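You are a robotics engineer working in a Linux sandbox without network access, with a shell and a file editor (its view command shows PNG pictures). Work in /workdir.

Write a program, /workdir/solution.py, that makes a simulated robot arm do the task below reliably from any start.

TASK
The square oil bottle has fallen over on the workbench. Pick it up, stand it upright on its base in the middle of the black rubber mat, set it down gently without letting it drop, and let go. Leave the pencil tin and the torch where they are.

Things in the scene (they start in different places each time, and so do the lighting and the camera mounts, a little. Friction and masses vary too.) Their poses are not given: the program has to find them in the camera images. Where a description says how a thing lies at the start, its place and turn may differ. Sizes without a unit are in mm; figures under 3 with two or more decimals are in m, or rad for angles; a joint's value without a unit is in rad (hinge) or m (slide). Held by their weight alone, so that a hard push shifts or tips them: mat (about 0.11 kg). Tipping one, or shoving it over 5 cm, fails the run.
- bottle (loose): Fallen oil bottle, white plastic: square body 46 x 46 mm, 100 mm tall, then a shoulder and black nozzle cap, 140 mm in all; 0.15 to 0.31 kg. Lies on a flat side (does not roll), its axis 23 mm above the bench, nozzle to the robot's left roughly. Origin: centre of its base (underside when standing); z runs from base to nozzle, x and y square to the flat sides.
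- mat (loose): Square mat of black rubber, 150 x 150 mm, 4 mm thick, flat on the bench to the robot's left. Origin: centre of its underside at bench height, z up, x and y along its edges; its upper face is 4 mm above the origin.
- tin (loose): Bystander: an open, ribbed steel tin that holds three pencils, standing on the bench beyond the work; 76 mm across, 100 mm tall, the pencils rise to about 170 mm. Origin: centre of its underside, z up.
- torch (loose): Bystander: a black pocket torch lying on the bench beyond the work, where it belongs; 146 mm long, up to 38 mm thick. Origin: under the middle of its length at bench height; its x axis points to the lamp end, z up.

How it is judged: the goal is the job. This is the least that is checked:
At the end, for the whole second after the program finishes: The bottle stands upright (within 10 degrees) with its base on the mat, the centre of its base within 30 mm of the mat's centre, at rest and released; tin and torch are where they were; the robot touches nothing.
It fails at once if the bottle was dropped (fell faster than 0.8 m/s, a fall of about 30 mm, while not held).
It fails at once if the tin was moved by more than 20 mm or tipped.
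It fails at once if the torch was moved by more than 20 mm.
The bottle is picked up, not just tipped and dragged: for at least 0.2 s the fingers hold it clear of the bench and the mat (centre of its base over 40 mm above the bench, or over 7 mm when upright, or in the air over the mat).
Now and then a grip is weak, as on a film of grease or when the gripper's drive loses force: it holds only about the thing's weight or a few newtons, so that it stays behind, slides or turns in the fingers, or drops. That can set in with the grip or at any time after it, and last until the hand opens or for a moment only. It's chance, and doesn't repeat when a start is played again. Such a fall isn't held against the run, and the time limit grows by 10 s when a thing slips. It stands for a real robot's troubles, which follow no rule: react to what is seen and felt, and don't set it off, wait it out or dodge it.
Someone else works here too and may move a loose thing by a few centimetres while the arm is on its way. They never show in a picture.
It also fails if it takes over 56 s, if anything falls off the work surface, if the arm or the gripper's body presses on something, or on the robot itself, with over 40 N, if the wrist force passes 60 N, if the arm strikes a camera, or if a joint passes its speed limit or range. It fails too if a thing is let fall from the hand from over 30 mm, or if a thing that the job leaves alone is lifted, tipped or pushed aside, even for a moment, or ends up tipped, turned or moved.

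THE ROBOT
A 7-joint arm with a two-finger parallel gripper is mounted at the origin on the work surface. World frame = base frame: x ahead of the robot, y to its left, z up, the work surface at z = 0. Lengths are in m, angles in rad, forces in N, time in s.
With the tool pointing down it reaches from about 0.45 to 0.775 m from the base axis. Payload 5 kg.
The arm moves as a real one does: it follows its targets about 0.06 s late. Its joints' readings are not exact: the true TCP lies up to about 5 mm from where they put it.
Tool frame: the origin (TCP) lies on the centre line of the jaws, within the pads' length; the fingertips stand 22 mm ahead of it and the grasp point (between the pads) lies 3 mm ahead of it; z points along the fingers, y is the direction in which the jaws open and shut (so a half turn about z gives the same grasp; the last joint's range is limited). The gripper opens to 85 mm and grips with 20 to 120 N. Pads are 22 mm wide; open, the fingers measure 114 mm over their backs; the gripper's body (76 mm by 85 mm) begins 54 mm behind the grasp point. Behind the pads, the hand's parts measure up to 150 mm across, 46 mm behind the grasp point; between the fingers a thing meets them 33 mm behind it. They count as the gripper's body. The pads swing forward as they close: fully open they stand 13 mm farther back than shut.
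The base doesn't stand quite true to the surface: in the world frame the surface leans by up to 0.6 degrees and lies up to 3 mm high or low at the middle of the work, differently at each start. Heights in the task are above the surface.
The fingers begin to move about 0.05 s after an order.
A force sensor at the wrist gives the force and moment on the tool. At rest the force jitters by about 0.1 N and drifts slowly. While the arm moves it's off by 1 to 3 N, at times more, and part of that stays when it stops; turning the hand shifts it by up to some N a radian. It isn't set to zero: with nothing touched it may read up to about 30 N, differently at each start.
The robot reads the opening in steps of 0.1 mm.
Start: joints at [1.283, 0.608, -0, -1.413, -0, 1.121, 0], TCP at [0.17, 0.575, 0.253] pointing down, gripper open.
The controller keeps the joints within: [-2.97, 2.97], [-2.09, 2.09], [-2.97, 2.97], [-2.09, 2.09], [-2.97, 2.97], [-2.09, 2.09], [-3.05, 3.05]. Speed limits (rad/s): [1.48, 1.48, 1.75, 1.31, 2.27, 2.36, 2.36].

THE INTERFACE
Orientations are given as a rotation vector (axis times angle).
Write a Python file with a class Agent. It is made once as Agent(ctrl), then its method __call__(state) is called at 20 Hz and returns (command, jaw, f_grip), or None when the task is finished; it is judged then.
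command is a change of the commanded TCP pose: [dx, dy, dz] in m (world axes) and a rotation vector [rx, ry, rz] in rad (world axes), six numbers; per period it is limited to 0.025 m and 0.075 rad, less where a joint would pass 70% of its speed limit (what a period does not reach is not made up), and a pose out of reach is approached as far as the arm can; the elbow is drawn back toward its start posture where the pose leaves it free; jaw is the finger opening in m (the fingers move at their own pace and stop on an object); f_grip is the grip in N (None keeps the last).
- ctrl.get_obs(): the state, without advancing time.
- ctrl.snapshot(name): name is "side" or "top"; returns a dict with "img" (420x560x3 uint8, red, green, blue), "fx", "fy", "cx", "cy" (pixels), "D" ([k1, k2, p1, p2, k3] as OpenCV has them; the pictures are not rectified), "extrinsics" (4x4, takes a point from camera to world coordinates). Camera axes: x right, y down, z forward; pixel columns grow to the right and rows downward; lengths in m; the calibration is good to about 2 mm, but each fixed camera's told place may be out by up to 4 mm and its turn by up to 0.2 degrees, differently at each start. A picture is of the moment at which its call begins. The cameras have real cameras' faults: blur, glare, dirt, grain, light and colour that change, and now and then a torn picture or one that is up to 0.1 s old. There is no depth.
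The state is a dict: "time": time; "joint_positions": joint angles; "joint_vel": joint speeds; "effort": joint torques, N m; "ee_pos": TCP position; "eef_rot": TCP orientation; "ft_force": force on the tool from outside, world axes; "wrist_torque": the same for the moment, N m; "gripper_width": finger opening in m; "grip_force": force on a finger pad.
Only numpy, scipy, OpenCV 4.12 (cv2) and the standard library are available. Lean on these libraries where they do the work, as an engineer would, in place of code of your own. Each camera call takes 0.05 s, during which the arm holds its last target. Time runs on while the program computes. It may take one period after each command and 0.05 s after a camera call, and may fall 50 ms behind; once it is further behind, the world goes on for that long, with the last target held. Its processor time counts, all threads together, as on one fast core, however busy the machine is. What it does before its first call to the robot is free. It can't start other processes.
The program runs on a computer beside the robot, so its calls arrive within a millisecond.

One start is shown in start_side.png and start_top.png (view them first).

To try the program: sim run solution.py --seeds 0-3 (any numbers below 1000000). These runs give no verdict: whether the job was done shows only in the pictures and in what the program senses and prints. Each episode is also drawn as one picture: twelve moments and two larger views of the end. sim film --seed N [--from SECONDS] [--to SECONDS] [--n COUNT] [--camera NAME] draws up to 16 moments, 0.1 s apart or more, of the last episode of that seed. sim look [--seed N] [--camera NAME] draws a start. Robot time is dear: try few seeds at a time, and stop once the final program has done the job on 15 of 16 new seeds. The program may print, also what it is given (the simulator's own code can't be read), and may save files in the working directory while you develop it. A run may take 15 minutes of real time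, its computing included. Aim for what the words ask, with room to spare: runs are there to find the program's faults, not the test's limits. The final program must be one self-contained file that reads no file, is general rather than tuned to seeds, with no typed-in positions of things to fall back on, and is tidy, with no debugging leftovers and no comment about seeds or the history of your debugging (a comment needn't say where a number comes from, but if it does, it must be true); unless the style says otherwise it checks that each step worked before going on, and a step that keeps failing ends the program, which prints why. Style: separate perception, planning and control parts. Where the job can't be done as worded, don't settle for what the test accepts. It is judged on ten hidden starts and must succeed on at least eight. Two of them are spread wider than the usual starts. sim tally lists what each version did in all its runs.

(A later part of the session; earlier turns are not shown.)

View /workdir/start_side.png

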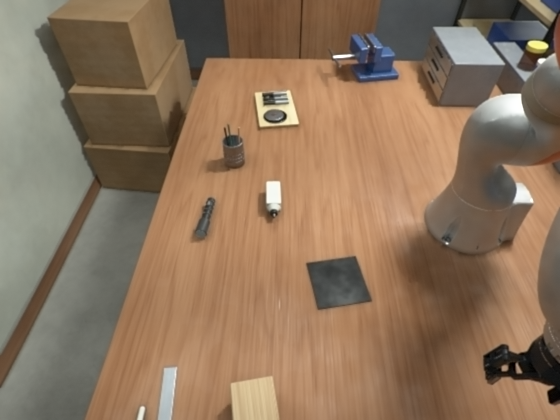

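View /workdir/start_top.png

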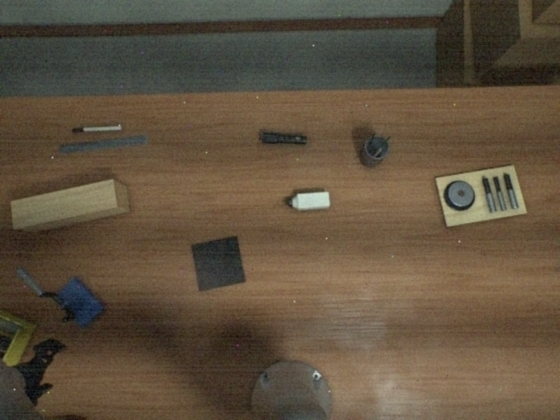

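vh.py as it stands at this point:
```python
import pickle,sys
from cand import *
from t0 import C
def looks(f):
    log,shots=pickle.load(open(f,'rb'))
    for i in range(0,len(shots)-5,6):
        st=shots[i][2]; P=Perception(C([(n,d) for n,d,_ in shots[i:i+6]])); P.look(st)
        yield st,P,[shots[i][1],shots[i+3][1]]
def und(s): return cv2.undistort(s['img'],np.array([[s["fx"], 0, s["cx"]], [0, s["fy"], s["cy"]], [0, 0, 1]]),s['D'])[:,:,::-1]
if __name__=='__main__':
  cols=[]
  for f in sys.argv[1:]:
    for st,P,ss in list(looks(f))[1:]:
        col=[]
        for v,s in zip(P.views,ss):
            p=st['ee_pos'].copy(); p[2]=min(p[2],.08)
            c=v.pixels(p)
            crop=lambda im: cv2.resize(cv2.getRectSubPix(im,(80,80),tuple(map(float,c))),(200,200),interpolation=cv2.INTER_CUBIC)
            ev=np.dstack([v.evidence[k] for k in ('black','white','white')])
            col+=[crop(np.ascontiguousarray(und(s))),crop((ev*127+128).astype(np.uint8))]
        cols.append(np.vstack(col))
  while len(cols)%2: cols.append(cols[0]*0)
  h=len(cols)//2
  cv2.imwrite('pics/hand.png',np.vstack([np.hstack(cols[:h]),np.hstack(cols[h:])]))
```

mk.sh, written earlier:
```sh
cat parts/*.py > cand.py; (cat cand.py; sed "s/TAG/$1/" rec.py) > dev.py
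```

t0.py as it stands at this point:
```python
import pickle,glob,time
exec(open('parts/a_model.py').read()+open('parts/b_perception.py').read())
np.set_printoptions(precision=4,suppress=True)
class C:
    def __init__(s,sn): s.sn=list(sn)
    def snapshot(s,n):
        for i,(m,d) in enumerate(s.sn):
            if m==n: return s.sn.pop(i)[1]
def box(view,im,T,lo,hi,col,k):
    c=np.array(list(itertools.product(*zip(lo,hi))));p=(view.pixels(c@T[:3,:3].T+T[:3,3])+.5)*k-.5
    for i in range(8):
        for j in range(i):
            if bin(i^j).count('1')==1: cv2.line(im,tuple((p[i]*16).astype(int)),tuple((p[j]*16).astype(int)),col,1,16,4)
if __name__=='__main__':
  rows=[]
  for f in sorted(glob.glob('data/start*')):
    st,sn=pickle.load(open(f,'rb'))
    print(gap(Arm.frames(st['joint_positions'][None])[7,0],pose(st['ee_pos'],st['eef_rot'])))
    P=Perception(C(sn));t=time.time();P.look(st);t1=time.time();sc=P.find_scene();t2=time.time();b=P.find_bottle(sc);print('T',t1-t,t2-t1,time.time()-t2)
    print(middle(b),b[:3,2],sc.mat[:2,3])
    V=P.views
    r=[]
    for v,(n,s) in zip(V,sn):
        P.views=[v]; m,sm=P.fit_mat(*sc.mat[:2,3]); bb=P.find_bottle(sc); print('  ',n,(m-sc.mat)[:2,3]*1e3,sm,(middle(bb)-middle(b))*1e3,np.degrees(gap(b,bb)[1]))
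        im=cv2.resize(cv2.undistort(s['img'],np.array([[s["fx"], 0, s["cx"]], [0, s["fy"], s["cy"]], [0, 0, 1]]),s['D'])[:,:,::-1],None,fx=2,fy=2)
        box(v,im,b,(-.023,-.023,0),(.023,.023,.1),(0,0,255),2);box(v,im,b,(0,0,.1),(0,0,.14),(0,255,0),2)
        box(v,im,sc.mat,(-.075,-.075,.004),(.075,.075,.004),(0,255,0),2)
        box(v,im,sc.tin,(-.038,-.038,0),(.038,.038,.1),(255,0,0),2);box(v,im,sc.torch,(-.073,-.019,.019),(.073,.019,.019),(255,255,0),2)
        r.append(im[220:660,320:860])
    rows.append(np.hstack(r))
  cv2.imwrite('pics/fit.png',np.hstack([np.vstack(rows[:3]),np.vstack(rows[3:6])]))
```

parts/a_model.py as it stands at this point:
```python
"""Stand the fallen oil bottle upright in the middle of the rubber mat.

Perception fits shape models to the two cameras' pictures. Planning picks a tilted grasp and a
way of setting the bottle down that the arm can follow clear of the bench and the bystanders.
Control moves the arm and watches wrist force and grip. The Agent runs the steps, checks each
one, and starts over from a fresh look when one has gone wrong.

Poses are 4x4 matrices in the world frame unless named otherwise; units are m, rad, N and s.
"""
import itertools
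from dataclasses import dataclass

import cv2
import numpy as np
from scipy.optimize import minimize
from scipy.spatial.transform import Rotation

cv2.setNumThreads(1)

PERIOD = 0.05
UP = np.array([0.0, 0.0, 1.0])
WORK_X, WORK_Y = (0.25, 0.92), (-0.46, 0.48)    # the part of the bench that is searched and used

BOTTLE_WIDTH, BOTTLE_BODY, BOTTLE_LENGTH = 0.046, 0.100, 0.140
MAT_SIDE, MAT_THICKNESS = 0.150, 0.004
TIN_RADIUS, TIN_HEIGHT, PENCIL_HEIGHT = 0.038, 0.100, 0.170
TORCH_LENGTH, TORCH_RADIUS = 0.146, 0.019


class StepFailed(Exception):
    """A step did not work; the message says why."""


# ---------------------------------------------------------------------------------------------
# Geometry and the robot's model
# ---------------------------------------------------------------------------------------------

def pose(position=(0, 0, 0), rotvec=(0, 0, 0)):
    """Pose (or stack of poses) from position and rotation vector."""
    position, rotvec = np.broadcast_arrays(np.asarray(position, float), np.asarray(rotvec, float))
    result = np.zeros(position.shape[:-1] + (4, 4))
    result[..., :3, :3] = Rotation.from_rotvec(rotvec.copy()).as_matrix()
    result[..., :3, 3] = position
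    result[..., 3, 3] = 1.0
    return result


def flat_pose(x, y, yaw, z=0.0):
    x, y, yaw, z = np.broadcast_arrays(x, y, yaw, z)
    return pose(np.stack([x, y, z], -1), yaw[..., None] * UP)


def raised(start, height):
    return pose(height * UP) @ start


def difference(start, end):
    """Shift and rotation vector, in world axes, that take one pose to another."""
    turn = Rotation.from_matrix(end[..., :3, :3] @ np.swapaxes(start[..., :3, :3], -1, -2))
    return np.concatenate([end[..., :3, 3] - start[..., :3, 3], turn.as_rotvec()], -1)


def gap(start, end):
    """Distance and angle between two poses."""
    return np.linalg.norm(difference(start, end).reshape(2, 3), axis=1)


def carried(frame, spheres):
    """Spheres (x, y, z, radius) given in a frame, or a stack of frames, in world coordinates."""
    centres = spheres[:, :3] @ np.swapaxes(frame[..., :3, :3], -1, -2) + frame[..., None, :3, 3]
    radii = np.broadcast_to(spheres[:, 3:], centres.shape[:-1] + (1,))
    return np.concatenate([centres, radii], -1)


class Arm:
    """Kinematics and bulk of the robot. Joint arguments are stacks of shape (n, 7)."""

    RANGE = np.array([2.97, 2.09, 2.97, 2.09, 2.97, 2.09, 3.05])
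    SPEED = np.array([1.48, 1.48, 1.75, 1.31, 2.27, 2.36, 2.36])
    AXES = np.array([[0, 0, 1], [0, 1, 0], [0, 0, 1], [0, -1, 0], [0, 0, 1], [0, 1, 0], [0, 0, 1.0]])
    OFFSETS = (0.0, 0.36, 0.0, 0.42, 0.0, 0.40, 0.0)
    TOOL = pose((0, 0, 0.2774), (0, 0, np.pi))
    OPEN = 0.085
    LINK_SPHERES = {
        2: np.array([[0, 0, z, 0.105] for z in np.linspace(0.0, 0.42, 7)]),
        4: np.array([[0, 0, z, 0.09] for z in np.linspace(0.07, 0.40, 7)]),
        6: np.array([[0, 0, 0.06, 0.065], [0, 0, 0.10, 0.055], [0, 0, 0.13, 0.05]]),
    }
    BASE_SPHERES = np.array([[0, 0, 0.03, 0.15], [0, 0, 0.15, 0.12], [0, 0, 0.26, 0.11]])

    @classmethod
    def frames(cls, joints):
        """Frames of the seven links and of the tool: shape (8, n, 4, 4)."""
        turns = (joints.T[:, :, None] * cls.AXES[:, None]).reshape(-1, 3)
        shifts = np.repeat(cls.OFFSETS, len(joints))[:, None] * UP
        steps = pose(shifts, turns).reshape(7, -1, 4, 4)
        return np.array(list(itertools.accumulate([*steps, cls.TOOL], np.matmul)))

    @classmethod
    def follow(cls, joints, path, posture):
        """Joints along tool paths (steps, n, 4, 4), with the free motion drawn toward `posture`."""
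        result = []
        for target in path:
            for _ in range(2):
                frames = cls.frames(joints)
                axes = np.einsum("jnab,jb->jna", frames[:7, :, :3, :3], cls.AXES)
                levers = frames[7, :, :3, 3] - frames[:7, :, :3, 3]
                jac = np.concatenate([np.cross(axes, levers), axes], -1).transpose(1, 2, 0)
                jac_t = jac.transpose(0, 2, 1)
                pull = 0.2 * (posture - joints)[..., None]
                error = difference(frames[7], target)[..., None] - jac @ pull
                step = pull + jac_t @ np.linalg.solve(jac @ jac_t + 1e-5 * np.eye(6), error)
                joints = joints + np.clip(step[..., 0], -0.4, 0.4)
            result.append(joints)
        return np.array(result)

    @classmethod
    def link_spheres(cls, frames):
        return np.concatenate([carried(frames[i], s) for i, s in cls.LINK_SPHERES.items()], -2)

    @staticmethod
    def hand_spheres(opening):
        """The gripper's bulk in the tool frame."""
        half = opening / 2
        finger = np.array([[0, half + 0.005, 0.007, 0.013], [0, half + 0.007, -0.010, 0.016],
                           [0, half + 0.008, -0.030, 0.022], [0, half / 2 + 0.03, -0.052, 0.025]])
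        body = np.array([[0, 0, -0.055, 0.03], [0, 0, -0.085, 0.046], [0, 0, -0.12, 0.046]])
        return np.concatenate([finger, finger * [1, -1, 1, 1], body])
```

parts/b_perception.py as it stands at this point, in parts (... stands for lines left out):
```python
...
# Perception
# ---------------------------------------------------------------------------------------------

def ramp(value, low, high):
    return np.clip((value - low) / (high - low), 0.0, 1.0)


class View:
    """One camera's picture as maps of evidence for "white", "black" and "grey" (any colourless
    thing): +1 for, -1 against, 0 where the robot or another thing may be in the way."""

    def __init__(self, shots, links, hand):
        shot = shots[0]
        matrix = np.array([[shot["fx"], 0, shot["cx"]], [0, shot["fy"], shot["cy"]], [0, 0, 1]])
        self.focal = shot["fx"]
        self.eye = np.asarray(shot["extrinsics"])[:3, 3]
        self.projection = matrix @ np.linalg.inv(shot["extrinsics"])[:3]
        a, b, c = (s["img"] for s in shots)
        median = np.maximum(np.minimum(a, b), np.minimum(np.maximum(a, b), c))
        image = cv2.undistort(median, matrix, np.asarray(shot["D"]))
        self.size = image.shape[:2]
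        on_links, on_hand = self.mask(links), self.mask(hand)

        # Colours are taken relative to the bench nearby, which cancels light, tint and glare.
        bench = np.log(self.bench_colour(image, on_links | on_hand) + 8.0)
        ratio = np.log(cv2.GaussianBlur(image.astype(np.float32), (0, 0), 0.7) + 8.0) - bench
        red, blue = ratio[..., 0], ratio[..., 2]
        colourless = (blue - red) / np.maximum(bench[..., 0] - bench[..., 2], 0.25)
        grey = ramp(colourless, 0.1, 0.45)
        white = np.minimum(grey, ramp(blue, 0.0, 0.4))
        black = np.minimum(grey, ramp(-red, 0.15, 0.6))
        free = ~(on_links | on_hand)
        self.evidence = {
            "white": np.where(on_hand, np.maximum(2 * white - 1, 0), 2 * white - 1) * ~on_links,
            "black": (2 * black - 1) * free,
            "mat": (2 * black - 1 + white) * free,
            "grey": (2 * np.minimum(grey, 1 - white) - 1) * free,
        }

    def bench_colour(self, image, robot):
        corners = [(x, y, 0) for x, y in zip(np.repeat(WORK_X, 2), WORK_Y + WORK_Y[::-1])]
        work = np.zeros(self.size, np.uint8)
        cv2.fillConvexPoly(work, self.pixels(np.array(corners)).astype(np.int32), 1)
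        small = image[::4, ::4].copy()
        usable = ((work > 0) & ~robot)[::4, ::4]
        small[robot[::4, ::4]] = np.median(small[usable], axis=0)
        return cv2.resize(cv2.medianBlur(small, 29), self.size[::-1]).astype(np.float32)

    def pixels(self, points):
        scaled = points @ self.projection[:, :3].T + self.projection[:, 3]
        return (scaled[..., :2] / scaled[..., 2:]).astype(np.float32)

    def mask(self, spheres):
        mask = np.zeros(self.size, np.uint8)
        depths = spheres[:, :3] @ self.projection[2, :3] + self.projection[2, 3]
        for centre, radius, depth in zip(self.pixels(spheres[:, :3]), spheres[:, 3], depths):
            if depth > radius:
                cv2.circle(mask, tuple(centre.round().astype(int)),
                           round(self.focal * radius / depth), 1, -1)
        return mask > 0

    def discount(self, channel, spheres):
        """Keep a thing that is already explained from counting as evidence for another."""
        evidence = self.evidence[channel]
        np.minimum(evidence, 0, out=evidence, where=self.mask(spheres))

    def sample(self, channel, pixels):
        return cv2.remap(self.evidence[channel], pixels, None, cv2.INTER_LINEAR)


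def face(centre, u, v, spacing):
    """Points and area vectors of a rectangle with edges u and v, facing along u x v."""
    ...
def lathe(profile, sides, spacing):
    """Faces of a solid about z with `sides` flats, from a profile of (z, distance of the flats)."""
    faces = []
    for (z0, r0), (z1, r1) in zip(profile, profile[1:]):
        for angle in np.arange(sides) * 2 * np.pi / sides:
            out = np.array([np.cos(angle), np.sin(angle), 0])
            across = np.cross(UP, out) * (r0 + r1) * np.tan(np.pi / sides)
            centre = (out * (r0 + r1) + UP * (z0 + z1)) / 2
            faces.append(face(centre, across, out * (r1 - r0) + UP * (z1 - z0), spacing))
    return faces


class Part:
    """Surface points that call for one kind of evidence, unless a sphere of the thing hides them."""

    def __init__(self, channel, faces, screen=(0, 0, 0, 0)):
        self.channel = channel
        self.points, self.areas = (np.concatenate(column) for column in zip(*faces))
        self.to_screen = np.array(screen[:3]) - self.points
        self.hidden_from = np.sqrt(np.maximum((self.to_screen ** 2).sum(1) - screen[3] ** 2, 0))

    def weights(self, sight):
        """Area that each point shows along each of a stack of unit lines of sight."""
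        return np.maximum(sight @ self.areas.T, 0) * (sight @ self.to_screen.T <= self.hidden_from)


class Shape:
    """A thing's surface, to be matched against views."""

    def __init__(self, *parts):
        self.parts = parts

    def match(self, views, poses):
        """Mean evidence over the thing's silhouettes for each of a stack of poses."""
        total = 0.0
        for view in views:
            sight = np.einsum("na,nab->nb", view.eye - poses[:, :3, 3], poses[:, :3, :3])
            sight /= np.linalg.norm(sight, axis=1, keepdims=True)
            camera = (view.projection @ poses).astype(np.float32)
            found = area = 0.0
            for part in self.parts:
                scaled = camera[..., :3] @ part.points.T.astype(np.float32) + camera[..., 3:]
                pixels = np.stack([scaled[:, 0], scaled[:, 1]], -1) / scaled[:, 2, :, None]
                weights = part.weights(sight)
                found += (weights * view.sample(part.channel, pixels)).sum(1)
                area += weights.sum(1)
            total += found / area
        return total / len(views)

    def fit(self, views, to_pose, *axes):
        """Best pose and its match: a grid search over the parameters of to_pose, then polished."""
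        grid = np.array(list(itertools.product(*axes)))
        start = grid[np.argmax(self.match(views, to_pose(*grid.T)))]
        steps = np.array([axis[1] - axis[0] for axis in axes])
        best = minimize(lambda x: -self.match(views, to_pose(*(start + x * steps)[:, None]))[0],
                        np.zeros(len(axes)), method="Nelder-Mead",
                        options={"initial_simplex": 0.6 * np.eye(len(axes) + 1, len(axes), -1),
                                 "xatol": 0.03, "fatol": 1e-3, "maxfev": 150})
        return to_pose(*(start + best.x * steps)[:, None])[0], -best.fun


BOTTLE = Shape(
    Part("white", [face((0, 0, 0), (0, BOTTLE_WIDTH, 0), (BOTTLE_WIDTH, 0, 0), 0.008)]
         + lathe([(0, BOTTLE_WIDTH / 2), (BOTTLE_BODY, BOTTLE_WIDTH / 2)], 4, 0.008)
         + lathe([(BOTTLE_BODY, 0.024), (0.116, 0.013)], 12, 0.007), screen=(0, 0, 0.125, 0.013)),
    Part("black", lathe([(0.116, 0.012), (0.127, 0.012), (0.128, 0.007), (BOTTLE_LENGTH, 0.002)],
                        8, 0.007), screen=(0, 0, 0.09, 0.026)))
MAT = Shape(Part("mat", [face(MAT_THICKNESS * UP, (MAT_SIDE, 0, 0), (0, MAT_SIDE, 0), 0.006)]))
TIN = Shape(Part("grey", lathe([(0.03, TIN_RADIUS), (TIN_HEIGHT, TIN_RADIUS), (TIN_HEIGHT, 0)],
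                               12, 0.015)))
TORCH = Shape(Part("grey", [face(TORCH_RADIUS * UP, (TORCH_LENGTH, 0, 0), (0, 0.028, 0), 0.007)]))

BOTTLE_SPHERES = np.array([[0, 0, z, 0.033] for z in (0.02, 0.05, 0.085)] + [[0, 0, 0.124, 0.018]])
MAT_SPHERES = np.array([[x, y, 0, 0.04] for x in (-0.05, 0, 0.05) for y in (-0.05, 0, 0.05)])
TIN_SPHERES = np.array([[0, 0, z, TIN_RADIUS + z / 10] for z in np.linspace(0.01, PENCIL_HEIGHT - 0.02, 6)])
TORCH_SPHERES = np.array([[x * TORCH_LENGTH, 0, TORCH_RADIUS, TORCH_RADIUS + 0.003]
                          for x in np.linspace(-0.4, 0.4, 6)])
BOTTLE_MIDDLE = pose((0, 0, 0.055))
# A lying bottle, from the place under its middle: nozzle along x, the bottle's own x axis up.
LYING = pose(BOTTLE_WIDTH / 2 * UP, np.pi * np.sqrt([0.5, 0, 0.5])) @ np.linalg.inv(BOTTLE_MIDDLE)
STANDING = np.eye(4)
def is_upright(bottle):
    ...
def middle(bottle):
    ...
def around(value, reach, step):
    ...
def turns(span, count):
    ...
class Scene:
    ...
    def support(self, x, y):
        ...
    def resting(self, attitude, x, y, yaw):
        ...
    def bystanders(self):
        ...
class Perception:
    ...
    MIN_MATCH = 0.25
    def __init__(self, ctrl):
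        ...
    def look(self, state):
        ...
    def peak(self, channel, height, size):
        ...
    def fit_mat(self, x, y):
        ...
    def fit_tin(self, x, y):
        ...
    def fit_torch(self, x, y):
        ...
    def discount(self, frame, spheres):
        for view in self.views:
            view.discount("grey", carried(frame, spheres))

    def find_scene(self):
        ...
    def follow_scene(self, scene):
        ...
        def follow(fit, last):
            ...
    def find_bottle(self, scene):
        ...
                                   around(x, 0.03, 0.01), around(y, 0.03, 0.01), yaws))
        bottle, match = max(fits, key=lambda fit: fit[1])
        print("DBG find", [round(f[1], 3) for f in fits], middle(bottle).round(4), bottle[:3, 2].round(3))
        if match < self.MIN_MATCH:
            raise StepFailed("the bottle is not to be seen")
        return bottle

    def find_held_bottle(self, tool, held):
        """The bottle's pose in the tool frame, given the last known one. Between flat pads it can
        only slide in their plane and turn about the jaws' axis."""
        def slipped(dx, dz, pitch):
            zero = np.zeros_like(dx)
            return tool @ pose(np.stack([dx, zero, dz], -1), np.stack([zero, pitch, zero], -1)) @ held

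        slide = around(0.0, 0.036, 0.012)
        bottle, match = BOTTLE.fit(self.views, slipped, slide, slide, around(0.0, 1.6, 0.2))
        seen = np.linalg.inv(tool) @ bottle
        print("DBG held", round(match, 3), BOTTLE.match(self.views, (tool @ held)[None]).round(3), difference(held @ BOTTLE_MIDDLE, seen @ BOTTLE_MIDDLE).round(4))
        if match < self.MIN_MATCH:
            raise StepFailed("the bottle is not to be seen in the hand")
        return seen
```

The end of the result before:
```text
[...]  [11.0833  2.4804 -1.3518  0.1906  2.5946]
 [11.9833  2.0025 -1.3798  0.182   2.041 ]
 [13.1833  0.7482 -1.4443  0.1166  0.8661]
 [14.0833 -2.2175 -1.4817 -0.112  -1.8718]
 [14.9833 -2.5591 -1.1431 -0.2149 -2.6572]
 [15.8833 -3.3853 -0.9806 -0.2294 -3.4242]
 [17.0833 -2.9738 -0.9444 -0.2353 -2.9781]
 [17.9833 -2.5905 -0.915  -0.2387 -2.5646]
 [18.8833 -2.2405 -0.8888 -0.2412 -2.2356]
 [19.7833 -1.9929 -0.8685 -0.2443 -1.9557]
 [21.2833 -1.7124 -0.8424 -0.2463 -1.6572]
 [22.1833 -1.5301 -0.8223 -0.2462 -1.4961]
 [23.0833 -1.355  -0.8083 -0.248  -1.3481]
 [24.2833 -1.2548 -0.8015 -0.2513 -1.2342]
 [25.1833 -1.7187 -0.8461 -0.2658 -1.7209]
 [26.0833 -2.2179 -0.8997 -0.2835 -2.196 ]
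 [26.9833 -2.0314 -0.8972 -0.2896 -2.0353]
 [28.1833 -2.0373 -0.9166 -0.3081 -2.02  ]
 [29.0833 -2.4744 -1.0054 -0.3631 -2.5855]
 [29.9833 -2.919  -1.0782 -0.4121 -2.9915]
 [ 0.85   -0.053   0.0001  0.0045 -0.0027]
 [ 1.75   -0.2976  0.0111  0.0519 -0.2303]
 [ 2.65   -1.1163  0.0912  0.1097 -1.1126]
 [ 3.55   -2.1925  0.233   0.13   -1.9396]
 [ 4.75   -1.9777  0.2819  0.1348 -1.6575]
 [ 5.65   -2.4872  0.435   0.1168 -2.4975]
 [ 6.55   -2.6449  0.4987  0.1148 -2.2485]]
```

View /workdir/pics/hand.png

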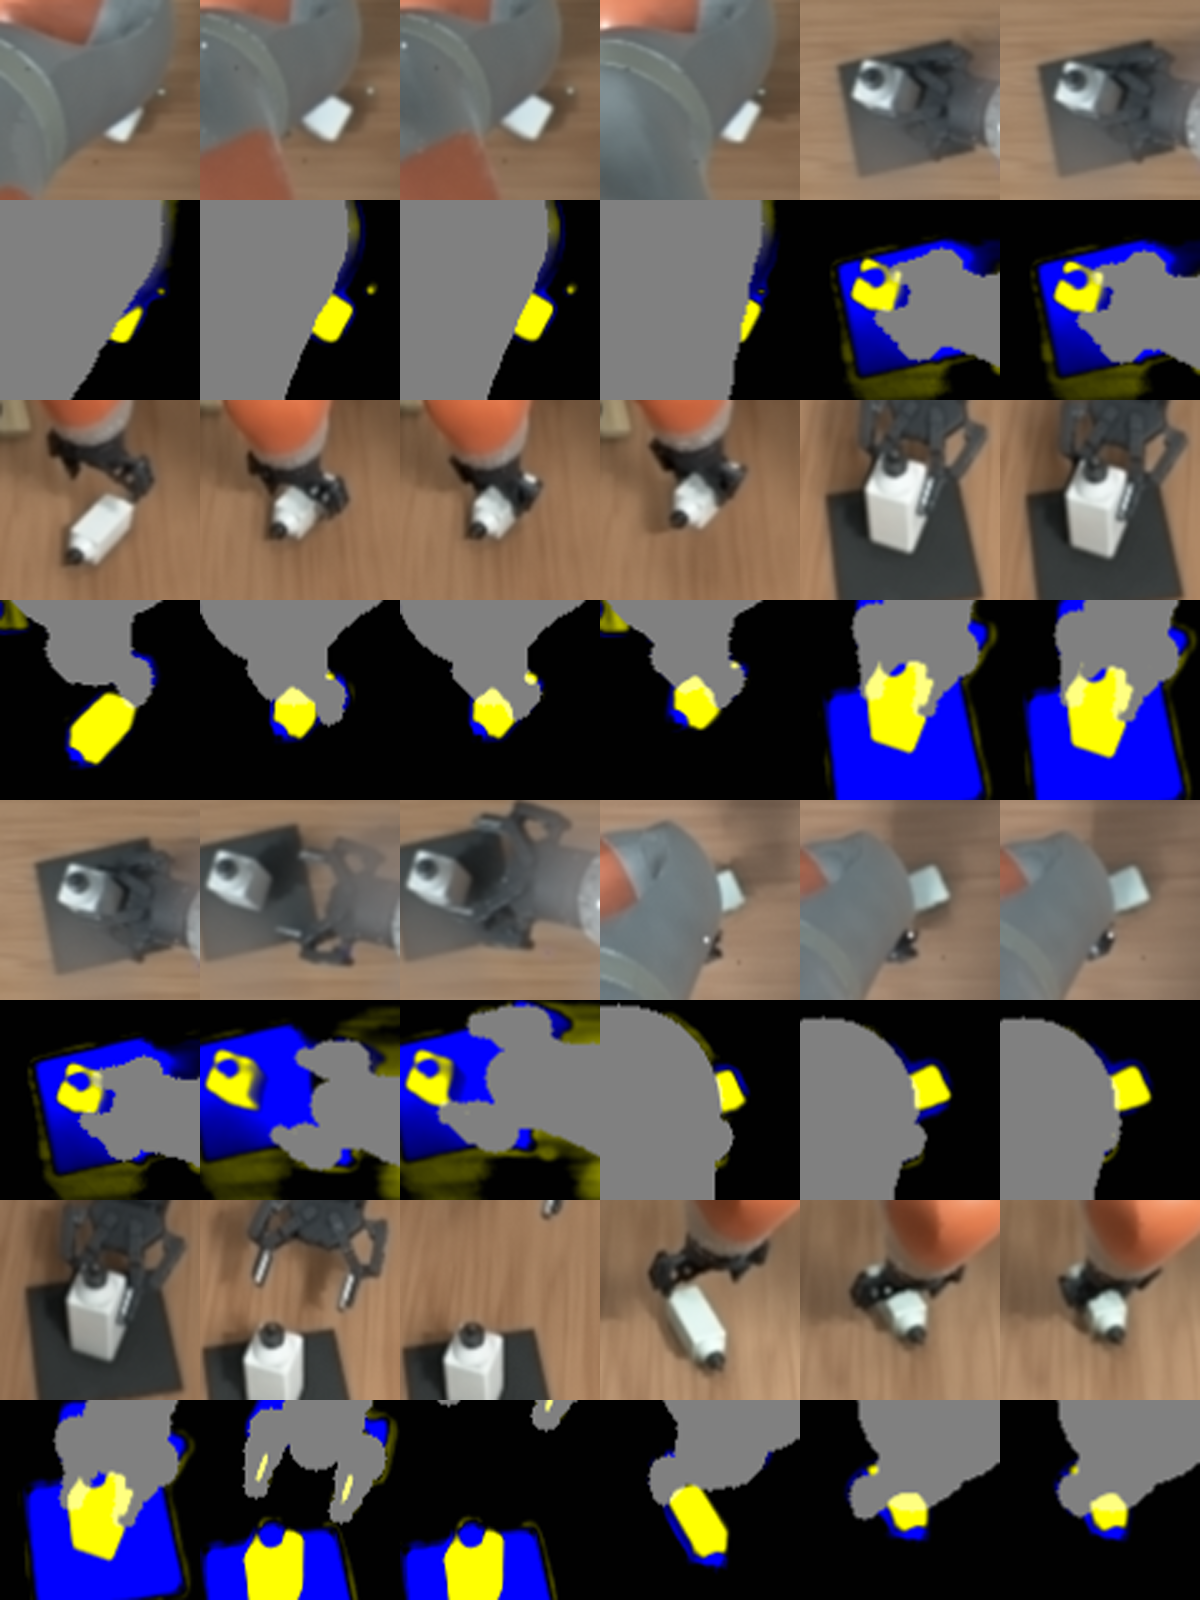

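```bash
cd /workdir; python3 - <<'E'
import re
p='parts/a_model.py'; s=open(p).read()
s=s.replace("pull = 0.2 * (posture - joints)[..., None]","pull = (cls.POSTURE_PULL * (posture - joints))[..., None]")
s=s.replace("    OPEN = 0.085\n","    OPEN = 0.085\n    POSTURE_PULL = 0.06 * np.array([0, 1, 1, 1, 1, 1, 0])\n")
open(p,'w').write(s)

p='parts/b_perception.py'; s=open(p).read()
s=s.replace("ramp(blue, 0.0, 0.4)","ramp(blue, -0.15, 0.4)")
s=s.replace('''    def __init__(self, *parts):
        self.parts = parts
''','''    def __init__(self, silhouette, *parts):
        self.silhouette = silhouette    # the area that the thing typically shows
        self.parts = parts
''')
s=s.replace('"""Mean evidence over the thing\'s silhouettes for each of a stack of poses."""','"""Evidence under the silhouettes for a stack of poses; near 1 if right and in full view."""')
s=s.replace('''            found = area = 0.0
''','').replace('''                weights = part.weights(sight)
                found += (weights * view.sample(part.channel, pixels)).sum(1)
                area += weights.sum(1)
            total += found / area
        return total / len(views)''','''                total += (part.weights(sight) * view.sample(part.channel, pixels)).sum(1)
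        return total / len(views) / self.silhouette''')
s=s.replace("BOTTLE = Shape(\n","BOTTLE = Shape(\n    0.0055,\n").replace('MAT = Shape(Part','MAT = Shape(0.02, Part').replace('TIN = Shape(Part','TIN = Shape(0.007, Part').replace('TORCH = Shape(Part','TORCH = Shape(0.0035, Part')
open(p,'w').write(s)
E
sh mk.sh a; cat > t2.py <<'E'
import sys
from vh import *
np.set_printoptions(precision=3,suppress=True,linewidth=200)
for f in sys.argv[1:]:
    sc=None;held=None
    for st,P,ss in looks(f):
        print('t=%.1f'%st['time'])
        sc=P.find_scene() if sc is None else P.follow_scene(sc)
        tool=pose(st['ee_pos'],st['eef_rot'])
        if st['gripper_width']>.06: b=P.find_bottle(sc)
        else:
            if held is None:
                l=Planner(None).grasps(b,Planner.GRASPS[:1])[0]; l=l[np.argmin([gap(b@x,tool)[1] for x in l])]; held=np.linalg.inv(l)
            P.find_held_bottle(tool,held)
E
python3 t2.py data/run_a_5.7288.pkl data/run_a_1.7100.pkl data/none 2>&1 | head -60; python3 t0.py
```

```text
t=0.0
DBG find [np.float64(0.985), np.float64(0.433)] [ 0.422 -0.254  0.023] [0.543 0.84  0.   ]
t=5.2
DBG find [np.float64(0.526), np.float64(0.323)] [ 0.42  -0.252  0.023] [0.537 0.844 0.   ]
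t=7.8
DBG find [np.float64(0.384), np.float64(0.247)] [ 0.422 -0.252  0.023] [0.483 0.875 0.   ]
t=8.6
DBG held 0.373 [0.363] [ 0.002  0.    -0.001 -0.     0.1    0.   ]
t=12.1
DBG held 0.279 [0.27] [ 0.001 -0.     0.001  0.     0.053 -0.   ]
t=16.6
DBG held 0.482 [0.408] [ 0.027  0.    -0.004 -0.     1.512  0.   ]
t=20.3
DBG held 0.482 [0.406] [ 0.027 -0.    -0.003 -0.     1.478 -0.   ]
t=23.2
DBG held 0.465 [0.388] [ 0.029 -0.    -0.002 -0.     1.414  0.   ]
t=27.1
DBG find [np.float64(0.177), np.float64(0.393)] [0.617 0.276 0.059] [0. 0. 1.]
t=30.8
DBG find [np.float64(0.249), np.float64(0.359)] [0.617 0.276 0.059] [0. 0. 1.]
t=0.0
DBG find [np.float64(0.779), np.float64(0.327)] [ 0.533 -0.116  0.023] [-0.354  0.935  0.   ]
t=4.2
DBG find [np.float64(0.414), np.float64(0.288)] [ 0.53  -0.118  0.023] [-0.342  0.94   0.   ]
t=6.6
DBG find [np.float64(0.295), np.float64(0.187)] [ 0.533 -0.117  0.023] [-0.389  0.921  0.   ]
t=7.3
DBG held 0.301 [0.281] [-0.002 -0.    -0.011  0.    -0.038  0.   ]
Traceback (most recent call last):
  File "/workdir/t2.py", line 6, in <module>
    for st,P,ss in looks(f):
                   ~~~~~^^^
  File "/workdir/vh.py", line 5, in looks
    log,shots=pickle.load(open(f,'rb'))
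                          ~~~~^^^^^^^^
FileNotFoundError: [Errno 2] No such file or directory: 'data/none'
[0. 0.]
DBG find [np.float64(0.878), np.float64(0.434)] [ 0.453  -0.0986  0.023 ] [0.135 0.991 0.   ]
T 0.026782751083374023 0.030008554458618164 0.03197813034057617
[ 0.453  -0.0986  0.023 ] [0.1354 0.9908 0.    ] [0.5508 0.1597]
DBG find [np.float64(1.009), np.float64(0.55)] [0.8278 0.5315 0.023 ] [-0.273  0.962  0.   ]
   top [-0.9403 -0.9542] 1.0585883547135182 [374.8136 630.163    0.    ] 23.617532184439785
DBG find [np.float64(0.797), np.float64(0.641)] [ 0.4498 -0.1089  0.023 ] [-0.188 -0.982  0.   ]
   side [2.3203 5.793 ] 0.7879955412217041 [ -3.165  -10.2407   0.    ] 176.96848956471067
[0. 0.]
DBG find [np.float64(0.885), np.float64(0.475)] [ 0.4755 -0.1523  0.023 ] [0.053 0.999 0.   ]
T 0.019988536834716797 0.02555537223815918 0.03175806999206543
[ 0.4755 -0.1523  0.023 ] [0.0528 0.9986 0.    ] [0.6277 0.1878]
DBG find [np.float64(1.02), np.float64(0.305)] [ 0.4749 -0.1549  0.023 ] [0.083 0.997 0.   ]
   top [-0.6361 -0.7562] 0.9852881731133233 [-0.5839 -2.6393  0.    ] 1.7155743299621908
DBG find [np.float64(0.788), np.float64(0.678)] [ 0.4759 -0.1614  0.023 ] [ 0.003 -1.     0.   ]
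   side [1.4199 1.7119] 0.8656189428556335 [ 0.3746 -9.1533  0.    ] 176.83040588459951
[0. 0.]
DBG find [np.float64(0.984), np.float64(0.432)] [ 0.4217 -0.2539  0.023 ] [0.547 0.837 0.   ]
T 0.016434907913208008 0.032060861587524414 0.03350567817687988
[ 0.4217 -0.2539  0.023 ] [0.5466 0.8374 0.    ] [0.6177 0.2787]
DBG find [np.float64(1.073), np.float64(0.334)] [ 0.4248 -0.252   0.023 ] [0.521 0.854 0.   ]
   top [2.6317 0.3863] 0.8515343070136457 [3.03   1.8575 0.    ] 1.743882695202544
DBG find [np.float64(0.978), np.float64(0.614)] [ 0.4124 -0.2645  0.023 ] [-0.547 -0.837  0.   ]
   side [-4.5668 -0.7864] 0.940530463410125 [ -9.3385 -10.6195   0.    ] 179.94847024586971
[0. 0.]
DBG find [np.float64(0.779), np.float64(0.329)] [ 0.5332 -0.1163  0.023 ] [-0.354  0.935  0.   ]
T 0.01616692543029785 0.027344226837158203 0.028873205184936523
[ 0.5332 -0.1163  0.023 ] [-0.3545  0.9351  0.    ] [0.6366 0.3066]
DBG find [np.float64(0.999), np.float64(0.275)] [ 0.5339 -0.1133  0.023 ] [-0.387  0.922  0.   ]
   top [-1.1699  1.5575] 1.0393130108347481 [0.702 3.016 0.   ] 2.017503413094777
DBG find [np.float64(0.68), np.float64(0.393)] [ 0.5361 -0.1384  0.023 ] [ 0.342 -0.94   0.   ]
   side [ 2.3059 -2.9963] 0.9314955247068448 [  2.861  -22.0874   0.    ] 179.25734657144173
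[0. 0.]
DBG find [np.float64(0.91), np.float64(0.417)] [ 0.6074 -0.0239  0.023 ] [0.068 0.998 0.   ]
T 0.014887809753417969 0.026237964630126953 0.030812978744506836
[ 0.6074 -0.0239  0.023 ] [0.0683 0.9977 0.    ] [0.4663 0.1874]
DBG find [np.float64(1.058), np.float64(0.267)] [ 0.6067 -0.0244  0.023 ] [0.06  0.998 0.   ]
   top [ 0.9276 -1.1046] 0.9751701564540872 [-0.738  -0.4222 -0.    ] 0.47273658548493946
DBG find [np.float64(0.775), np.float64(0.627)] [ 0.6083 -0.0341  0.023 ] [-0.088 -0.996  0.   ]
   side [2.5206 0.6726] 0.6876894017878221 [  0.9011 -10.1948   0.    ] 178.86683786390935
[0. 0.]
DBG find [np.float64(0.902), np.float64(0.468)] [ 0.5508 -0.1359  0.023 ] [-0.049  0.999  0.   ]
T 0.01772308349609375 0.030422449111938477 0.03569459915161133
[ 0.5508 -0.1359  0.023 ] [-0.0491  0.9988  0.    ] [0.3919 0.2298]
DBG find [np.float64(1.056), np.float64(0.282)] [ 0.5509 -0.1356  0.023 ] [-0.032  0.999  0.   ]
   top [-0.7445 -0.3201] 0.9518402398046263 [0.0992 0.2675 0.    ] 0.9557520129880162
DBG find [np.float64(0.804), np.float64(0.671)] [ 0.5512 -0.1496  0.023 ] [ 0.09  -0.996  0.   ]
   side [0.6011 0.1682] 0.8792744402804297 [  0.4218 -13.7123   0.    ] 177.66595430611076
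```

```bash
cd /workdir; cat > t3.py <<'E'
import sys
from vh import *
from t0 import box
L=list(looks('data/run_a_5.7288.pkl'))
sc=L[0][1].find_scene(); b=L[0][1].find_bottle(sc)
tool=lambda st:pose(st['ee_pos'],st['eef_rot'])
l=Planner(None).grasps(b,Planner.GRASPS[:1])[0]; l=l[np.argmin([gap(b@x,tool(L[3][0]))[1] for x in l])]; held=np.linalg.inv(l)
rows=[]
for i in (0,5,8):
    st,P,ss=L[i]
    Ts=[P.find_bottle(sc)] if i!=5 else [tool(st)@held, tool(st)@P.find_held_bottle(tool(st),held)]
    r=[]
    for v,s in zip(P.views,ss):
        print([BOTTLE.match([v],T[None]) for T in Ts])
        c=v.pixels(middle(Ts[0])).astype(int)
        ev=(np.dstack([v.evidence[k] for k in ('black','white','white')])*127+128).astype(np.uint8)
        for im in (und(s),ev):
            im=cv2.resize(np.ascontiguousarray(im),None,fx=7,fy=7,interpolation=0)
            for T,col in zip(Ts,[(0,0,255),(0,200,0)]):
                box(v,im,T,(-.023,-.023,0),(.023,.023,.1),col,7);box(v,im,T,(0,0,.116),(0,0,.14),col,7)
            r.append(im[c[1]*7-200:c[1]*7+200,c[0]*7-200:c[0]*7+200])
    rows.append(np.hstack(r))
cv2.imwrite('pics/z.png',np.vstack(rows))
E
python3 t3.py
```

View /workdir/pics/z.png

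```text
DBG find [np.float64(0.985), np.float64(0.433)] [ 0.4217 -0.2536  0.023 ] [0.543 0.84  0.   ]
DBG find [np.float64(0.985), np.float64(0.433)] [ 0.4217 -0.2536  0.023 ] [0.543 0.84  0.   ]
[array([1.0539])]
[array([0.9155])]
DBG held 0.482 [0.408] [ 0.0268  0.     -0.0038 -0.      1.5119  0.    ]
[array([0.1449]), array([0.234])]
[array([0.6717]), array([0.7307])]
DBG find [np.float64(0.177), np.float64(0.393)] [0.6171 0.2764 0.059 ] [0. 0. 1.]
[array([0.0725])]
[array([0.7129])]
```

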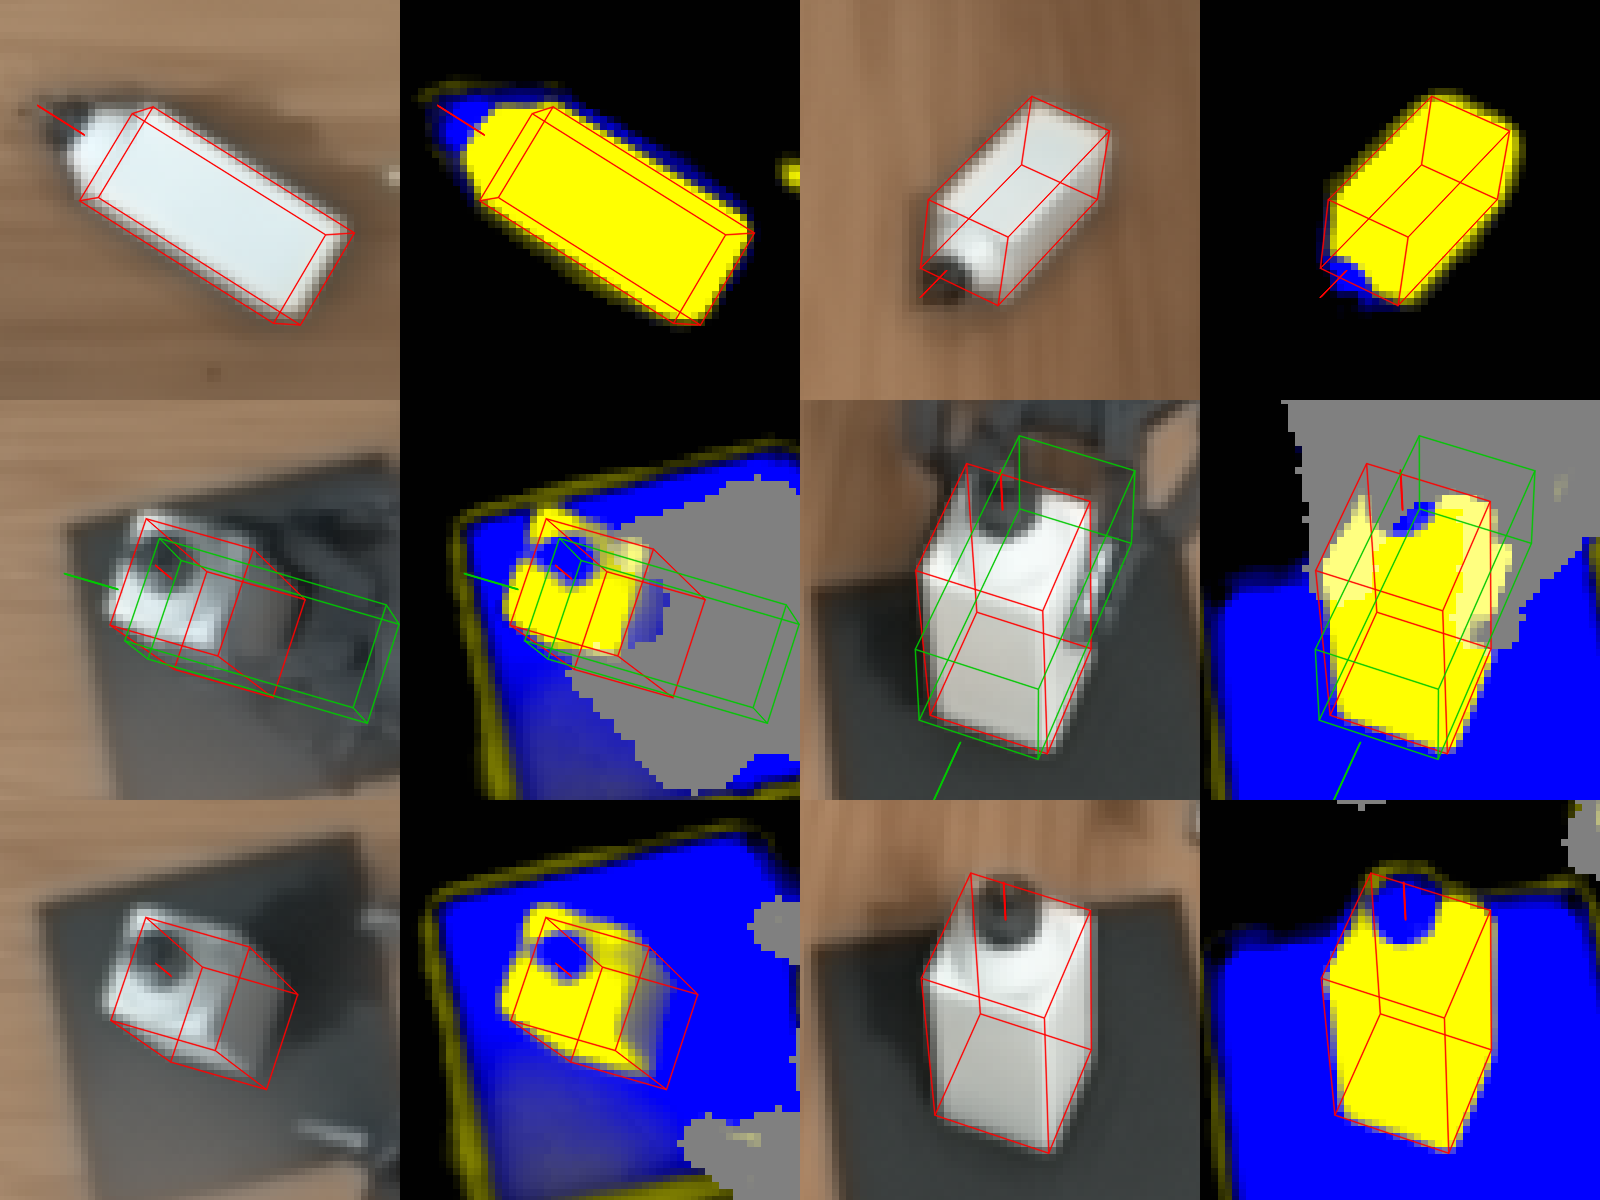

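```bash
cd /workdir; python3 - <<'E'
p='parts/b_perception.py'; s=open(p).read()
a=s.index('class View:'); b=s.index('    def pixels(self')
s=s[:a]+'''class View:
    """One camera's picture as maps of evidence for the bottle's "white" and its "cap", the "mat"
    and the "grey" bystanders: +1 for, -1 against, 0 where the robot may be in the way."""

    def __init__(self, shots, links, hand):
        shot = shots[0]
        matrix = np.array([[shot["fx"], 0, shot["cx"]], [0, shot["fy"], shot["cy"]], [0, 0, 1]])
        self.focal = shot["fx"]
        self.eye = np.asarray(shot["extrinsics"])[:3, 3]
        self.projection = matrix @ np.linalg.inv(shot["extrinsics"])[:3]
        a, b, c = (s["img"] for s in shots)
        median = np.maximum(np.minimum(a, b), np.minimum(np.maximum(a, b), c))
        image = cv2.undistort(median, matrix, np.asarray(shot["D"]))
        self.size = image.shape[:2]
        on_links, on_hand = self.mask(links), self.mask(hand)
        robot = on_links | on_hand

        # Colours are taken relative to the bench nearby, which cancels light, tint and glare.
        bench = np.log(self.bench_colour(image, robot) + 8.0)
        ratio = np.log(cv2.GaussianBlur(image.astype(np.float32), (0, 0), 0.6) + 8.0) - bench
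        red, blue = ratio[..., 0], ratio[..., 2]
        colourless = ramp((blue - red) / np.maximum(bench[..., 0] - bench[..., 2], 0.25), 0.1, 0.45)
        bright = np.minimum(colourless, ramp(blue, 0.0, 0.5))
        black = np.minimum(colourless, ramp(-red, 0.15, 0.6))
        # Dark grey counts less against the bottle than bench colour does: it may be a shaded face.
        white = 0.6 * colourless + 1.4 * bright - 1
        cap = 2 * np.maximum(black, ramp(-red, 0.4, 0.9)) - 1
        self.evidence = {
            "white": np.where(on_hand, np.maximum(white, 0), white) * ~on_links,
            "cap": 1.5 * np.where(on_hand, -bright, cap) * ~on_links,
            "mat": (2 * black - 1 + bright) * ~robot,
            "grey": (2 * np.minimum(colourless, 1 - bright) - 1) * ~robot,
        }

    def bench_colour(self, image, robot):
        corners = [(x, y, 0) for x, y in zip(np.repeat(WORK_X, 2), WORK_Y + WORK_Y[::-1])]
        work = np.zeros(self.size, np.uint8)
        cv2.fillConvexPoly(work, self.pixels(np.array(corners)).astype(np.int32), 1)
        small = image[::4, ::4].copy()
        usable = ((work > 0) & ~robot)[::4, ::4]
        small[robot[::4, ::4]] = np.median(small[usable], axis=0)
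        return cv2.resize(cv2.medianBlur(small, 29), self.size[::-1]).astype(np.float32)

'''+s[b:]
s=s.replace('Part("black"','Part("cap"')
a=s.index('    def discount(self, channel'); b=s.index('    def sample(')
s=s[:a]+'''    def discount(self, spheres):
        """Keep a dark thing that has been found from counting as evidence for another."""
        covered = self.mask(spheres)
        for channel in ("grey", "cap"):
            np.minimum(self.evidence[channel], 0, out=self.evidence[channel], where=covered)

'''+s[b:]
s=s.replace('view.discount("grey", carried(frame, spheres))','view.discount(carried(frame, spheres))')
a=s.index('    def fit(self, views'); b=s.index('BOTTLE = Shape(')
s=s[:a]+'''    def fit(self, views, to_pose, *axes, costs=0.0):
        """Best pose and its match: a grid search over the parameters of to_pose, then polished.
        `costs` is the match that each parameter must gain per unit it departs from zero."""
        def misfit(values):
            return (abs(values) * costs).sum(1) - self.match(views, to_pose(*values.T))

        grid = np.array(list(itertools.product(*axes)))
        start = grid[np.argmin(misfit(grid))]
        steps = np.array([axis[1] - axis[0] for axis in axes])
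        best = minimize(lambda x: misfit((start + x * steps)[None])[0], np.zeros(len(axes)),
                        method="Nelder-Mead",
                        options={"initial_simplex": 0.6 * np.eye(len(axes) + 1, len(axes), -1),
                                 "xatol": 0.03, "fatol": 1e-3, "maxfev": 200})
        return to_pose(*(start + best.x * steps)[:, None])[0], -best.fun


'''+s[b:]
s=s.replace('''MAT_SPHERES = np.array([[x, y, 0, 0.04] for x in (-0.05, 0, 0.05) for y in (-0.05, 0, 0.05)])''','''MAT_SPHERES = np.array([[x, y, 0, 0.022] for x, y in itertools.product(np.linspace(-0.06, 0.06, 6), repeat=2)])''')
a=s.index('    def find_held_bottle')
s=s[:a]+'''    def find_held_bottle(self, tool, held):
        """The bottle's pose in the tool frame, given the last known one. Between flat pads it can
        only slide in their plane and turn about the jaws' axis."""
        def slipped(dx, dy, dz, pitch):
            return tool @ pose(np.stack([dx, dy, dz], -1), pitch[:, None] * [0, 1, 0]) @ held

        slide = around(0.0, 0.04, 0.01)
        bottle, match = BOTTLE.fit(self.views, slipped, slide, (0.0, 0.004), slide,
                                   around(0.0, 0.75, 0.15), costs=(0.7, 0.7, 0.7, 0.15))
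        seen = np.linalg.inv(tool) @ bottle
        print("DBG held", round(match, 3), BOTTLE.match(self.views, (tool @ held)[None]).round(3), difference(held @ BOTTLE_MIDDLE, seen @ BOTTLE_MIDDLE).round(4))
        seen[1, 3] = 0.0        # a sideways offset is the cameras' error: the jaws centre the bottle
        if match < self.MIN_MATCH:
            raise StepFailed("the bottle is not to be seen in the hand")
        return seen


'''
open(p,'w').write(s)
E
sh mk.sh a; python3 t2.py data/run_a_5.7288.pkl data/run_a_1.7100.pkl; python3 t0.py | grep -v DBG; python3 t3.py
```

View /workdir/pics/z.png

```text
t=0.0
DBG find [np.float64(1.012), np.float64(0.357)] [ 0.422 -0.252  0.023] [0.527 0.85  0.   ]
t=5.2
DBG find [np.float64(0.559), np.float64(0.308)] [ 0.42  -0.251  0.023] [0.55  0.835 0.   ]
t=7.8
DBG find [np.float64(0.424), np.float64(0.231)] [ 0.423 -0.252  0.023] [0.508 0.861 0.   ]
t=8.6
DBG held 0.407 [0.404] [-0.001  0.     0.    -0.     0.008  0.   ]
t=12.1
DBG held 0.303 [0.3] [-0.     0.     0.001  0.    -0.    -0.   ]
t=16.6
DBG held 0.376 [0.369] [-0.001  0.    -0.002 -0.    -0.001  0.   ]
t=20.3
DBG held 0.365 [0.356] [-0.     0.    -0.002  0.     0.    -0.   ]
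t=23.2
DBG held 0.346 [0.331] [-0.002 -0.    -0.003 -0.     0.001 -0.   ]
t=27.1
DBG find [np.float64(0.301), np.float64(0.353)] [0.617 0.275 0.059] [0. 0. 1.]
t=30.8
DBG find [np.float64(0.319), np.float64(0.333)] [0.619 0.277 0.059] [0. 0. 1.]
t=0.0
DBG find [np.float64(0.823), np.float64(0.259)] [ 0.533 -0.116  0.023] [-0.362  0.932  0.   ]
t=4.2
DBG find [np.float64(0.448), np.float64(0.275)] [ 0.533 -0.121  0.023] [-0.357  0.934  0.   ]
t=6.6
DBG find [np.float64(0.327), np.float64(0.174)] [ 0.533 -0.116  0.023] [-0.362  0.932  0.   ]
t=7.3
DBG held 0.321 [0.309] [-0.001  0.001 -0.005  0.     0.     0.   ]
[0. 0.]
T 0.0261838436126709 0.031177043914794922 0.034406185150146484
[ 0.4525 -0.0976  0.023 ] [0.1202 0.9927 0.    ] [0.5505 0.1598]
   top [-0.6955 -0.9874] 1.061202216044214 [ 0.8954 -0.5219  0.    ] 0.3703245600292347
   side [2.6548 5.7245] 0.7833309646253438 [-1.8405  1.3338  0.    ] 0.4677220682713789
[0. 0.]
T 0.020073890686035156 0.02986311912536621 0.03138566017150879
[ 0.4752 -0.1523  0.023 ] [0.0521 0.9986 0.    ] [0.6277 0.1878]
   top [-0.5701 -0.7873] 0.9793779286696644 [-0.5901 -1.9724  0.    ] 1.0848211500872713
   side [1.3417 1.5768] 0.860868510262661 [1.2857 6.8229 0.    ] 1.0404747875746314
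[0. 0.]
T 0.01714158058166504 0.034479379653930664 0.03227639198303223
[ 0.4224 -0.2524  0.023 ] [0.5268 0.85   0.    ] [0.6172 0.2786]
   top [3.5025 0.3588] 0.840188252780388 [2.7058 0.5001 0.    ] 0.7001698603055202
   side [-3.8643 -0.7421] 0.9378633331035289 [ -9.2866 -11.4648   0.    ] 178.99096838626005
[0. 0.]
T 0.01807117462158203 0.03266096115112305 0.035444021224975586
[ 0.5333 -0.1161  0.023 ] [-0.3601  0.9329  0.    ] [0.6368 0.307 ]
   top [-1.3053  0.8862] 1.0388063869849349 [-0.0673  2.7069  0.    ] 1.542456212791232
   side [ 2.0193 -3.1576] 0.9283116453701744 [-0.6798 -5.4002  0.    ] 2.2646182834697517
[0. 0.]
T 0.016770601272583008 0.032215118408203125 0.034158945083618164
[ 0.6082 -0.0229  0.023 ] [0.0943 0.9955 0.    ] [0.4659 0.1875]
   top [0.4662 0.3485] 0.973090168834914 [-1.3588 -0.2956  0.    ] 1.6307270196364048
   side [7.8269 2.6625] 0.6860249303058586 [1.6923 1.2526 0.    ] 0.2673271616337347
[0. 0.]
T 0.018865108489990234 0.02922844886779785 0.03161358833312988
[ 0.5508 -0.1355  0.023 ] [-0.0458  0.999   0.    ] [0.3916 0.2298]
   top [-0.4033 -0.4449] 0.9557099107569408 [-0.2683 -0.1529 -0.    ] 0.24286274192162388
   side [0.9711 0.5726] 0.876750056065183 [ 0.4237 -0.5901  0.    ] 0.36913114681874754
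DBG find [np.float64(1.012), np.float64(0.357)] [ 0.4224 -0.2524  0.023 ] [0.527 0.85  0.   ]
DBG find [np.float64(1.012), np.float64(0.357)] [ 0.4224 -0.2524  0.023 ] [0.527 0.85  0.   ]
[array([1.0592])]
Traceback (most recent call last):
  File "/workdir/t3.py", line 16, in <module>
    ev=(np.dstack([v.evidence[k] for k in ('black','white','white')])*127+128).astype(np.uint8)
                   ~~~~~~~~~~^^^
KeyError: 'black'
```

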